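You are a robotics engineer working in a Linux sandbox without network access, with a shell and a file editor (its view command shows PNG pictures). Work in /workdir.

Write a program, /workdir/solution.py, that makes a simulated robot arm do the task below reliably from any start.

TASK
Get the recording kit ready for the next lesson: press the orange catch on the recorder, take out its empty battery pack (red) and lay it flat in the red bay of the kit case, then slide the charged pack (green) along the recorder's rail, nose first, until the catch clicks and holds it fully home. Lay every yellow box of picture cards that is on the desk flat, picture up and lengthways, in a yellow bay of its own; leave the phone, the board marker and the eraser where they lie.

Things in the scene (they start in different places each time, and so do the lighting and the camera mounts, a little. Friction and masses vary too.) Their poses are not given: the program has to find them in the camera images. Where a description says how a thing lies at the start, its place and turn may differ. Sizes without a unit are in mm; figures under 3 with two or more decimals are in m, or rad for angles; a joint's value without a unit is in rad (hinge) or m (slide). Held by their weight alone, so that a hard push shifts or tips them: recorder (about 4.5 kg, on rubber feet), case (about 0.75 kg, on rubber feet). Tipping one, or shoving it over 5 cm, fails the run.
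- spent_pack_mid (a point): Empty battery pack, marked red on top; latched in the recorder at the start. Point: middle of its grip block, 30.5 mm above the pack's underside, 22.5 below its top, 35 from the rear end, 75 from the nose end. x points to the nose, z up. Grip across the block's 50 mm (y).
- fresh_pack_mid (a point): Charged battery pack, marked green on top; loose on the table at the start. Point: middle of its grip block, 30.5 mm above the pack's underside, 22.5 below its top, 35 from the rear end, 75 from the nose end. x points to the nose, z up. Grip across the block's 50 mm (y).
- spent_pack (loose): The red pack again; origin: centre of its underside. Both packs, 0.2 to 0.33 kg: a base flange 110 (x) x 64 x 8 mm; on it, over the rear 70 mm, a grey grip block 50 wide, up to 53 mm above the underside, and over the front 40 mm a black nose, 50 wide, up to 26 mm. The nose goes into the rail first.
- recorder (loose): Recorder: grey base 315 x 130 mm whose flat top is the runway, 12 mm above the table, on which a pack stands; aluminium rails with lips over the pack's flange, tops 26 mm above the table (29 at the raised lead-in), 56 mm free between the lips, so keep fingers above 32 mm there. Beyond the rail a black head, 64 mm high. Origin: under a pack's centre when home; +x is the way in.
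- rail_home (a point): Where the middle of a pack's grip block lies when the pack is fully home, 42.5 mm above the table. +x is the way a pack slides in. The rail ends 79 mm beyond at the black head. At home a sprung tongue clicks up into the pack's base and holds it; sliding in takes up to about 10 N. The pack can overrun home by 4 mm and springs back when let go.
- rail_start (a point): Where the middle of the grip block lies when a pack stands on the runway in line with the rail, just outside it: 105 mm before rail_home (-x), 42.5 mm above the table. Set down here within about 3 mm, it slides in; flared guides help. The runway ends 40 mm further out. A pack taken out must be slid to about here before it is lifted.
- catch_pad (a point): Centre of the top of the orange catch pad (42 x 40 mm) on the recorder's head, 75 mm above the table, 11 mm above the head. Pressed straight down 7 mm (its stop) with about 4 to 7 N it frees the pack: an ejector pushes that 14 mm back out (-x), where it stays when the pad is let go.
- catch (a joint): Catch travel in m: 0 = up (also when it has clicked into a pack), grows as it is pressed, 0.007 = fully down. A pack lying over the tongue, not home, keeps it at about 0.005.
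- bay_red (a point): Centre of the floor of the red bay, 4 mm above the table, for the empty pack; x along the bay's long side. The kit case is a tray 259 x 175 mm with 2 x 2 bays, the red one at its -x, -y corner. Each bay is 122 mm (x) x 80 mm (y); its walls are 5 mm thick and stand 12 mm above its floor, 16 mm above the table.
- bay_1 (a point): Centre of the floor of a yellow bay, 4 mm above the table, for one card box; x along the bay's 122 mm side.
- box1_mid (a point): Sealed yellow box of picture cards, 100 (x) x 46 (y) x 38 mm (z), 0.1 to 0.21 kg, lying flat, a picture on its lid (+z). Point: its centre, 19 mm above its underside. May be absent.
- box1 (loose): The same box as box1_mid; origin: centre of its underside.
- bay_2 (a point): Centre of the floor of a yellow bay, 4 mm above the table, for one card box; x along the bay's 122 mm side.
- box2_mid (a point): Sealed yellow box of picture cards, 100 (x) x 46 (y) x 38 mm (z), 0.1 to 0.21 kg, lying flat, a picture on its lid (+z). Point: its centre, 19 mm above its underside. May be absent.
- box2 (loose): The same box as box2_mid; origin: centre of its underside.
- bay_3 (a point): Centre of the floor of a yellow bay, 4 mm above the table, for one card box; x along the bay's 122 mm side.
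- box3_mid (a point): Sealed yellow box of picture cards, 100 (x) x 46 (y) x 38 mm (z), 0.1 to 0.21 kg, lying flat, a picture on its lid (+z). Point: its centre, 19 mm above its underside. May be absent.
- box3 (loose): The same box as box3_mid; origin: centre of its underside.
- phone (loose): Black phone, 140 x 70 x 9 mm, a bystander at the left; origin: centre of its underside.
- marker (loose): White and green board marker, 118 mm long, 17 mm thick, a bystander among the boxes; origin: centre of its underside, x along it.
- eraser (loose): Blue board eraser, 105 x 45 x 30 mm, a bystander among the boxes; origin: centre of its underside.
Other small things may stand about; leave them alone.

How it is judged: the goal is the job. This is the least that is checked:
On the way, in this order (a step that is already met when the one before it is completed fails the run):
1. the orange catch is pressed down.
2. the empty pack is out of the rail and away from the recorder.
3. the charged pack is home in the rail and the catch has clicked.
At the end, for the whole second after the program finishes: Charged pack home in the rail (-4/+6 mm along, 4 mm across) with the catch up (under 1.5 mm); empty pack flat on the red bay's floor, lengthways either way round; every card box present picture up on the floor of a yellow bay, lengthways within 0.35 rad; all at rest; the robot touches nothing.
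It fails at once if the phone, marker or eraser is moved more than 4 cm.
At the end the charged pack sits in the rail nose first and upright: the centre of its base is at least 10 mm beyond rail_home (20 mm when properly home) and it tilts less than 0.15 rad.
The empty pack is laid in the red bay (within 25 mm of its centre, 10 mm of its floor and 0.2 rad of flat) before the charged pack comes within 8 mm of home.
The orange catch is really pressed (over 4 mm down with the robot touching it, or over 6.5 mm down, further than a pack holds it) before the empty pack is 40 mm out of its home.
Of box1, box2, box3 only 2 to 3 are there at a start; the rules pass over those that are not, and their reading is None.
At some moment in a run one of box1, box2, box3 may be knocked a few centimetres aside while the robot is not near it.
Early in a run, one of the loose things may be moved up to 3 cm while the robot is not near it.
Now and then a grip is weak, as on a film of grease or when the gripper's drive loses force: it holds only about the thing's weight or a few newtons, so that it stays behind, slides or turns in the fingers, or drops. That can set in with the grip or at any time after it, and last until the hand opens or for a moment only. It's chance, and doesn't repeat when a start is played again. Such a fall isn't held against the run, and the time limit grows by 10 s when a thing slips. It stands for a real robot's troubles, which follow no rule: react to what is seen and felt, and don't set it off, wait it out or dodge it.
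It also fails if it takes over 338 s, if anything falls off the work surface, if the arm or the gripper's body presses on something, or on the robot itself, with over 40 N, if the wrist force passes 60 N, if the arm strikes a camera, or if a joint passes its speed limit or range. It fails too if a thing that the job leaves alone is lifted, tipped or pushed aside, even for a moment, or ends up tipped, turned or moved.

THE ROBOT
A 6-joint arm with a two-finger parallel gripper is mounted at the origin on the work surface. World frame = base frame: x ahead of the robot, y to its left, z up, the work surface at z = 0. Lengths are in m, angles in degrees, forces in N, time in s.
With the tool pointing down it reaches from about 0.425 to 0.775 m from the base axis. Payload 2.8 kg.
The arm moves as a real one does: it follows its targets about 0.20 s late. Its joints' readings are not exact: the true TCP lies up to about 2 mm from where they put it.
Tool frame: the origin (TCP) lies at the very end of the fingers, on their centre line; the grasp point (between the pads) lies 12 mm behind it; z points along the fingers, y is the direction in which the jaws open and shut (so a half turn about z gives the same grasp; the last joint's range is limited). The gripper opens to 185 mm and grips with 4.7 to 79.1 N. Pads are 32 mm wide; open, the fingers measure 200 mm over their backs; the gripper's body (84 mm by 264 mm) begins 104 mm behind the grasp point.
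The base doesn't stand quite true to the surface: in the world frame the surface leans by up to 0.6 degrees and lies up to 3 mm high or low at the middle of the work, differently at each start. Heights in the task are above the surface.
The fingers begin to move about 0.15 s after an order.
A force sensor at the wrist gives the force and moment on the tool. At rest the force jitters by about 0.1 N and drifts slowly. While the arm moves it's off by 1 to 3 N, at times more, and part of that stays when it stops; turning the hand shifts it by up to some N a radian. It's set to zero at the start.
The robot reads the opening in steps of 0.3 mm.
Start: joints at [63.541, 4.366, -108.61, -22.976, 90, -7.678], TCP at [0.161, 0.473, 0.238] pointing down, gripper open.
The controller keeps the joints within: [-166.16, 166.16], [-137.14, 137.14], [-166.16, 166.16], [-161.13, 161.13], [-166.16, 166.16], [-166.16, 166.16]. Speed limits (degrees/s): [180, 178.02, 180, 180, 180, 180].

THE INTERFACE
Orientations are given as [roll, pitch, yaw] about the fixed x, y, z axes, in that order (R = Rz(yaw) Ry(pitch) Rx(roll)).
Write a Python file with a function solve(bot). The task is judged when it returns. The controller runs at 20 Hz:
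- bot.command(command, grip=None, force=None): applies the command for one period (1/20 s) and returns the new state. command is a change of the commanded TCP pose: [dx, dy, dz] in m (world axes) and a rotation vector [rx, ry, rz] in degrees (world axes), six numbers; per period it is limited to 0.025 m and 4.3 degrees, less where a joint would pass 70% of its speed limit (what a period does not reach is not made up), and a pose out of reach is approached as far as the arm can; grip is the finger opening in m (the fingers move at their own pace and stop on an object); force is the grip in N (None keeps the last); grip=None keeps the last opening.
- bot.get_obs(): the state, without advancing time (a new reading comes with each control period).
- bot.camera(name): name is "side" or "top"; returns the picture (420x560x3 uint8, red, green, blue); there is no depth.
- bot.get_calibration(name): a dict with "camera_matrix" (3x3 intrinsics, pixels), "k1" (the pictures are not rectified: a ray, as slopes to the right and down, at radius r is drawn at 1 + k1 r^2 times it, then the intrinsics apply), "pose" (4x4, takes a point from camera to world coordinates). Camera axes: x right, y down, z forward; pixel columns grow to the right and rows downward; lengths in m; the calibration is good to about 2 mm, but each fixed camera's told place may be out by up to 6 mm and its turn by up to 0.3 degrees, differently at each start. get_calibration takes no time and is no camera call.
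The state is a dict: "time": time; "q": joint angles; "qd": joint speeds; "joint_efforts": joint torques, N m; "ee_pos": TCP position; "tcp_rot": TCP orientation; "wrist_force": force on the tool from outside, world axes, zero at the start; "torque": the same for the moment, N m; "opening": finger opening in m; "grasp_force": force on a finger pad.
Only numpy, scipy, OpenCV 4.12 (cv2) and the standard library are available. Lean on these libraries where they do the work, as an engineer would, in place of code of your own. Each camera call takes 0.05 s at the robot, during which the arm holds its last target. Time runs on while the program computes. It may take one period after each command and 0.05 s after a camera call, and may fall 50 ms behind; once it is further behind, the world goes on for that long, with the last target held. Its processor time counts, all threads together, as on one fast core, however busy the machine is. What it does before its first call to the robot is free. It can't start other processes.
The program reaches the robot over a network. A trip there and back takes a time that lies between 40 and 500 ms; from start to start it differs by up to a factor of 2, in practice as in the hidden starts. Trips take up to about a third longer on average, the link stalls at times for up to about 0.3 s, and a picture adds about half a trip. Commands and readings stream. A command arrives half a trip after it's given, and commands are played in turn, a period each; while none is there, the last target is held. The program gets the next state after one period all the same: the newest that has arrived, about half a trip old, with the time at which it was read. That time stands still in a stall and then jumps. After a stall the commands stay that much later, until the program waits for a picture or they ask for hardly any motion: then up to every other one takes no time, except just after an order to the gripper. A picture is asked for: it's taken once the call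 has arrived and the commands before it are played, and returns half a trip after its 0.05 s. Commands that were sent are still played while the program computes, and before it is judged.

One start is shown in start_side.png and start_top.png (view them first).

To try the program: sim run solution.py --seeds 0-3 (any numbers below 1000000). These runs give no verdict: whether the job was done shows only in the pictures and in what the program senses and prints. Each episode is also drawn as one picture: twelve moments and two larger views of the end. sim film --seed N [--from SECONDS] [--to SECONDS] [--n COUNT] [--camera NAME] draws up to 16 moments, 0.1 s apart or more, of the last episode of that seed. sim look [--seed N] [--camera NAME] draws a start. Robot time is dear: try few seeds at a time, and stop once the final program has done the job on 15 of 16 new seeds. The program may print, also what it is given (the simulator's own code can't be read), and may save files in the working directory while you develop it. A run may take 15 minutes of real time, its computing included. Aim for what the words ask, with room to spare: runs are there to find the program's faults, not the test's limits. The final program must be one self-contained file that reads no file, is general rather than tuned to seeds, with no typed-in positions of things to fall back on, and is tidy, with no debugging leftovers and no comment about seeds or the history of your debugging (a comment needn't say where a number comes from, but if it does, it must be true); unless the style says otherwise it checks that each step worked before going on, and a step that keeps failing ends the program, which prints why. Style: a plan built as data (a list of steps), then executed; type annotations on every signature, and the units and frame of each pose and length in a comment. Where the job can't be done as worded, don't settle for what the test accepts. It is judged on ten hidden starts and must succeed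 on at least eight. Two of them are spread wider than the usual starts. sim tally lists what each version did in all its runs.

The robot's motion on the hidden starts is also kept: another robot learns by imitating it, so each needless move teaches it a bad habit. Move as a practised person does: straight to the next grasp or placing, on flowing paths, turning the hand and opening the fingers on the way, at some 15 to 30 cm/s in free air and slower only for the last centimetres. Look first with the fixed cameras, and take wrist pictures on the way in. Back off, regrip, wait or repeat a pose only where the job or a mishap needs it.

View /workdir/start_side.png

View /workdir/start_top.png

```bash
cd /workdir; ls -la; sim --help; sim run --help; sim look --help; sim film --help; nproc; python3 -V; python3 -c "import cv2,scipy,numpy;print(cv2.__version__,scipy.__version__,numpy.__version__)"
```

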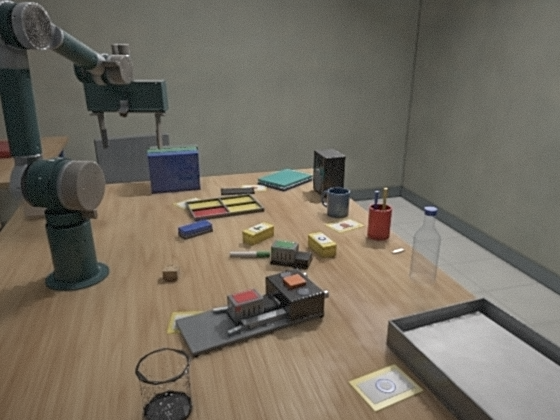

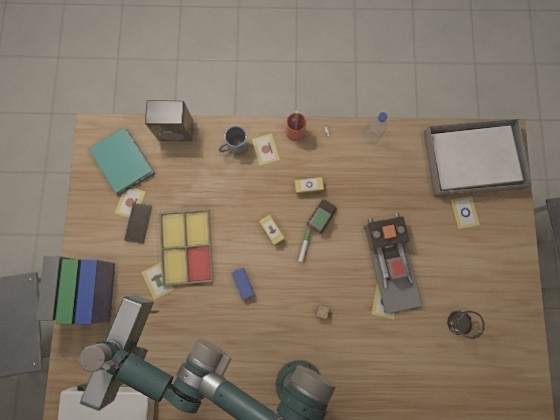

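```text
total 644
drwxr-xr-x  3 agent agent   4096 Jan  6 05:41 .
drwxr-xr-x 23 root  root    4096 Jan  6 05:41 ..
drwxr-xr-x  2 agent agent   4096 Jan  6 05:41 pics
-rw-r--r--  1 agent agent 355464 Jan  1  1970 start_side.png
-rw-r--r--  1 agent agent 288419 Jan  1  1970 start_top.png
usage: sim [-h] {run,look,film,tally} ...

positional arguments:
  {run,look,film,tally}

options:
  -h, --help            show this help message and exit
usage: sim run [-h] [--seeds SEEDS] [--film] program

positional arguments:
  program

options:
  -h, --help     show this help message and exit
  --seeds SEEDS
  --film
usage: sim look [-h] [--seed SEED] [--camera CAMERA]

options:
  -h, --help       show this help message and exit
  --seed SEED
  --camera CAMERA
usage: sim film [-h] [--seed SEED] [--from START] [--to STOP] [--n N]
                [--camera CAMERA]

options:
  -h, --help       show this help message and exit
  --seed SEED
  --from START
  --to STOP
  --n N
  --camera CAMERA
4
Python 3.13.15
4.12.0 1.16.1 2.3.5
```

```bash
cd /workdir; ls -la pics; sim tally; time sim look --seed 1; sim look --seed 2 --camera top; ls pics
python3 -c "
import cv2
for n in ['top','side']:
    im=cv2.imread(f'start_{n}.png'); print(im.shape)
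    c=im[150:340,110:440] if n=='top' else im[170:370,140:360]
    cv2.imwrite(f'/tmp/z_{n}.png',cv2.resize(c,None,fx=5,fy=5,interpolation=cv2.INTER_CUBIC))
"
```

View /tmp/z_top.png

View /tmp/z_side.png

```text
total 8
drwxr-xr-x 2 agent agent 4096 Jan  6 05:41 .
drwxr-xr-x 3 agent agent 4096 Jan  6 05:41 ..
no runs yet
picture: /workdir/pics/look_1.png
picture: /workdir/pics/look_2.png
look_1.png
look_2.png
(420, 560, 3)
(420, 560, 3)

real	0m3.053s
user	0m0.034s
sys	0m0.004s
```

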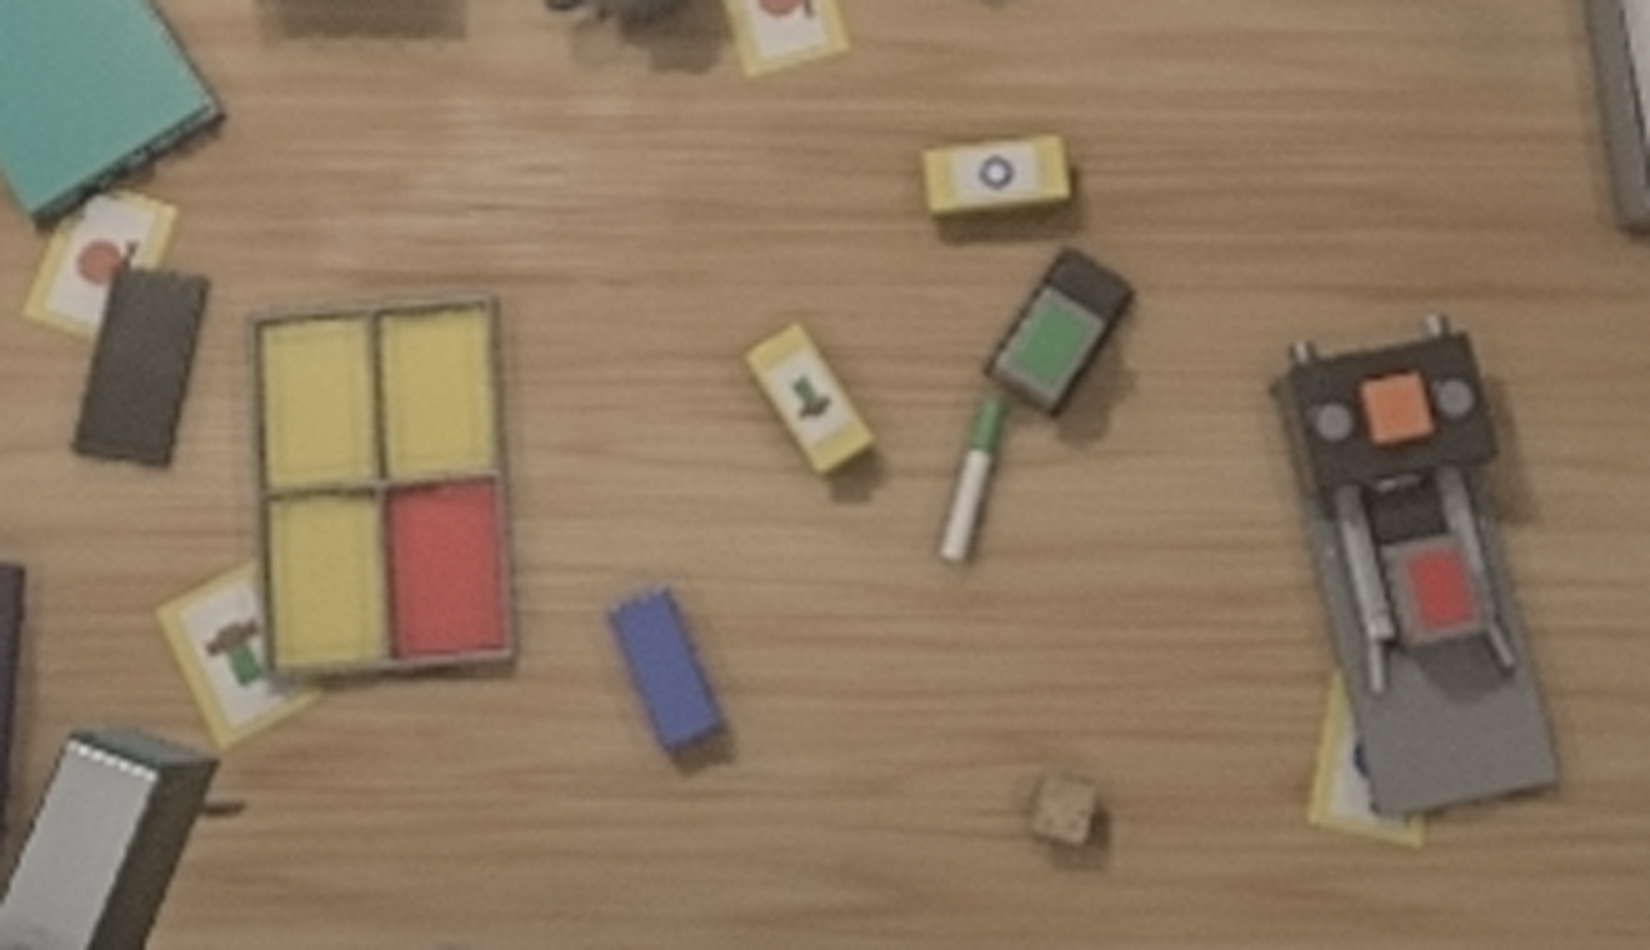

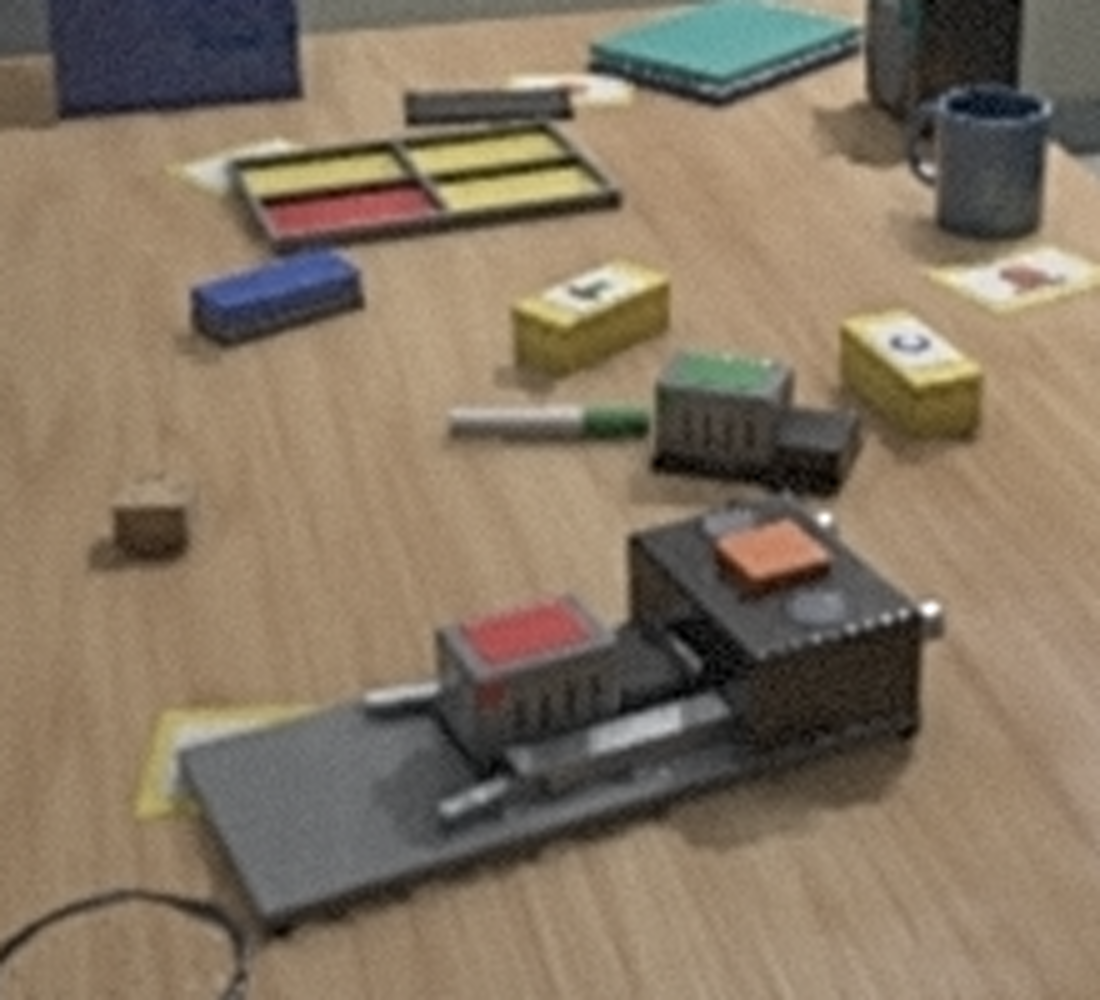

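```bash
cd /workdir; mkdir -p data; cat > grab.py <<'E'
import numpy as np, pickle, hashlib, time
def solve(bot):
    d={'obs':bot.get_obs()}
    for n in ('top','side'):
        d['cal_'+n]=bot.get_calibration(n)
    for n in ('top','side'):
        d[n]=[]
        for i in range(2):
            d[n].append(bot.camera(n)); print(n,bot.get_obs()['time'])
    h=hashlib.md5(np.asarray(d['cal_top']['pose']).tobytes()).hexdigest()[:6]
    pickle.dump(d,open(f'/workdir/data/s_{h}.pkl','wb'))
    print(h)
E
time sim run grab.py --seeds 0-3; ls data pics; python3 -c "
import pickle,glob,numpy as np
np.set_printoptions(precision=4,suppress=True)
for f in glob.glob('data/*.pkl'):
    d=pickle.load(open(f,'rb'));print(d['obs'],d['cal_top'],d['cal_side'],sep='\n')"
```

View /workdir/pics/look_1.png

```text
seed 0: ran (2.93 s)
  peaks (forces smoothed over 0.04 s; joint_speed as a share of its limit): {'wrist_N': 0.15, 'joint_speed': 0.0}
  printed:
    top 0.2667
    top 0.7083
    side 1.0833
    side 1.5
    94d044
seed 1: ran (2.9 s)
  peaks (forces smoothed over 0.04 s; joint_speed as a share of its limit): {'wrist_N': 0.02, 'joint_speed': 0.0}
  printed:
    top 0.3
    top 0.6417
    side 1.0167
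    side 1.4417
    f69af9
seed 2: ran (2.74 s)
  peaks (forces smoothed over 0.04 s; joint_speed as a share of its limit): {'wrist_N': 0.15, 'joint_speed': 0.0}
  printed:
    top 0.2833
    top 0.6167
    side 0.9667
    side 1.35
    b17091
seed 3: ran (2.87 s)
  peaks (forces smoothed over 0.04 s; joint_speed as a share of its limit): {'wrist_N': 0.02, 'joint_speed': 0.0}
  printed:
    top 0.2917
    top 0.6417
    side 1.075
    side 1.4583
    8e5c49
4 run
data:
s_8e5c49.pkl
s_94d044.pkl
s_b17091.pkl
s_f69af9.pkl

pics:
look_1.png
look_2.png
{'time': 0.0, 'q': array([  63.5416,    4.3978, -108.6589,  -22.9466,   90.0009,   -7.677 ]), 'qd': array([-0.0379,  0.0329, -0.1451, -0.0139,  0.1845,  0.1379]), 'joint_efforts': array([ -0.1429, -27.5337,  18.1336,  -5.4343,   0.0168,   0.0326]), 'ee_pos': array([0.1607, 0.473 , 0.2377]), 'tcp_rot': array([-179.9844,    0.1091,   71.2186]), 'wrist_force': array([0., 0., 0.]), 'torque': array([0.0088, 0.0058, 0.0033]), 'grasp_force': 0.0, 'opening': 0.184704}
{'camera_matrix': array([[441.9971,   0.    , 281.0255],
       [  0.    , 441.9971, 207.8139],
       [  0.    ,   0.    ,   1.    ]]), 'k1': 0.014879102312975635, 'pose': array([[-0.0199, -0.9831,  0.1822,  0.3009],
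       [-0.9998,  0.0204,  0.0012,  0.0766],
       [-0.0049, -0.1821, -0.9833,  1.5778],
       [ 0.    ,  0.    ,  0.    ,  1.    ]])}
{'camera_matrix': array([[456.2205,   0.    , 277.492 ],
       [  0.    , 456.2205, 211.5817],
       [  0.    ,   0.    ,   1.    ]]), 'k1': 0.02993475956649656, 'pose': array([[ 0.9564, -0.1385,  0.257 ,  0.2225],
       [-0.2901, -0.3496,  0.8909, -1.1797],
       [-0.0335, -0.9266, -0.3746,  0.5973],
       [ 0.    ,  0.    ,  0.    ,  1.    ]])}
{'time': 0.0, 'q': array([  63.54  ,    4.3969, -108.6565,  -22.945 ,   90.0003,   -7.6805]), 'qd': array([ 0.0852, -0.0507, -0.1696, -0.0662, -0.1359, -0.012 ]), 'joint_efforts': array([ -0.0007, -27.7808,  23.728 ,  -5.4274,  -0.0137,   0.0141]), 'ee_pos': array([0.1608, 0.473 , 0.2377]), 'tcp_rot': array([-179.9852,    0.1073,   71.2205]), 'wrist_force': array([0., 0., 0.]), 'torque': array([-0.0001, -0.0008,  0.0005]), 'grasp_force': 0.0, 'opening': 0.184704}
{'camera_matrix': array([[441.9971,   0.    , 281.0255],
       [  0.    , 441.9971, 207.8139],
       [  0.    ,   0.    ,   1.    ]]), 'k1': 0.014879102312975635, 'pose': array([[-0.0073, -0.9829,  0.1841,  0.3056],
       [-1.    ,  0.008 ,  0.0033,  0.0565],
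       [-0.0048, -0.1841, -0.9829,  1.5572],
       [ 0.    ,  0.    ,  0.    ,  1.    ]])}
{'camera_matrix': array([[456.2205,   0.    , 277.492 ],
       [  0.    , 456.2205, 211.5817],
       [  0.    ,   0.    ,   1.    ]]), 'k1': 0.02993475956649656, 'pose': array([[ 0.9606, -0.0925,  0.262 ,  0.218 ],
       [-0.2777, -0.3433,  0.8972, -1.1976],
       [ 0.007 , -0.9347, -0.3554,  0.575 ],
       [ 0.    ,  0.    ,  0.    ,  1.    ]])}
{'time': 0.0, 'q': array([  63.543 ,    4.3983, -108.6575,  -22.9451,   89.9992,   -7.6759]), 'qd': array([-0.0496, -0.0756,  0.1027,  0.0016,  0.0799, -0.1175]), 'joint_efforts': array([  0.0351, -27.9246,  23.7143,  -5.4248,  -0.0087,  -0.0252]), 'ee_pos': array([0.1607, 0.473 , 0.2377]), 'tcp_rot': array([-179.986 ,    0.1098,   71.2189]), 'wrist_force': array([0., 0., 0.]), 'torque': array([-0.0001,  0.0013,  0.001 ]), 'grasp_force': 0.0, 'opening': 0.184704}
{'camera_matrix': array([[441.9971,   0.    , 281.0255],
       [  0.    , 441.9971, 207.8139],
       [  0.    ,   0.    ,   1.    ]]), 'k1': 0.014879102312975635, 'pose': array([[ 0.0144, -0.9817,  0.1897,  0.2965],
       [-0.9998, -0.0169, -0.0118,  0.0818],
       [ 0.0148, -0.1895, -0.9818,  1.5799],
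       [ 0.    ,  0.    ,  0.    ,  1.    ]])}
{'camera_matrix': array([[456.2205,   0.    , 277.492 ],
       [  0.    , 456.2205, 211.5817],
       [  0.    ,   0.    ,   1.    ]]), 'k1': 0.02993475956649656, 'pose': array([[ 0.9572, -0.0992,  0.272 ,  0.2127],
       [-0.2893, -0.3667,  0.8842, -1.1803],
       [ 0.012 , -0.925 , -0.3797,  0.6056],
       [ 0.    ,  0.    ,  0.    ,  1.    ]])}
{'time': 0.0, 'q': array([  63.5413,    4.3982, -108.6592,  -22.9454,   90.0022,   -7.6777]), 'qd': array([-0.0643,  0.0835,  0.0367,  0.1171, -0.0354, -0.0688]), 'joint_efforts': array([  0.1934, -20.768 ,  18.0289,  -5.383 ,   0.0244,  -0.0049]), 'ee_pos': array([0.1607, 0.4729, 0.2377]), 'tcp_rot': array([-179.9828,    0.1107,   71.219 ]), 'wrist_force': array([0., 0., 0.]), 'torque': array([-0.0069,  0.0011,  0.0053]), 'grasp_force': 0.0, 'opening': 0.184704}
{'camera_matrix': array([[441.9971,   0.    , 281.0255],
       [  0.    , 441.9971, 207.8139],
       [  0.    ,   0.    ,   1.    ]]), 'k1': 0.014879102312975635, 'pose': array([[ 0.0232, -0.9844,  0.1741,  0.2966],
       [-0.9997, -0.0218,  0.0098,  0.0714],
       [-0.0058, -0.1743, -0.9847,  1.5768],
       [ 0.    ,  0.    ,  0.    ,  1.    ]])}
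{'camera_matrix': array([[456.2205,   0.    , 277.492 ],
       [  0.    , 456.2205, 211.5817],
       [  0.    ,   0.    ,   1.    ]]), 'k1': 0.02993475956649656, 'pose': array([[ 0.9576, -0.0849,  0.2753,  0.1918],
       [-0.2874, -0.347 ,  0.8927, -1.1721],
       [ 0.0197, -0.934 , -0.3567,  0.5703],
       [ 0.    ,  0.    ,  0.    ,  1.    ]])}

real	0m6.425s
user	0m0.038s
sys	0m0.005s
```

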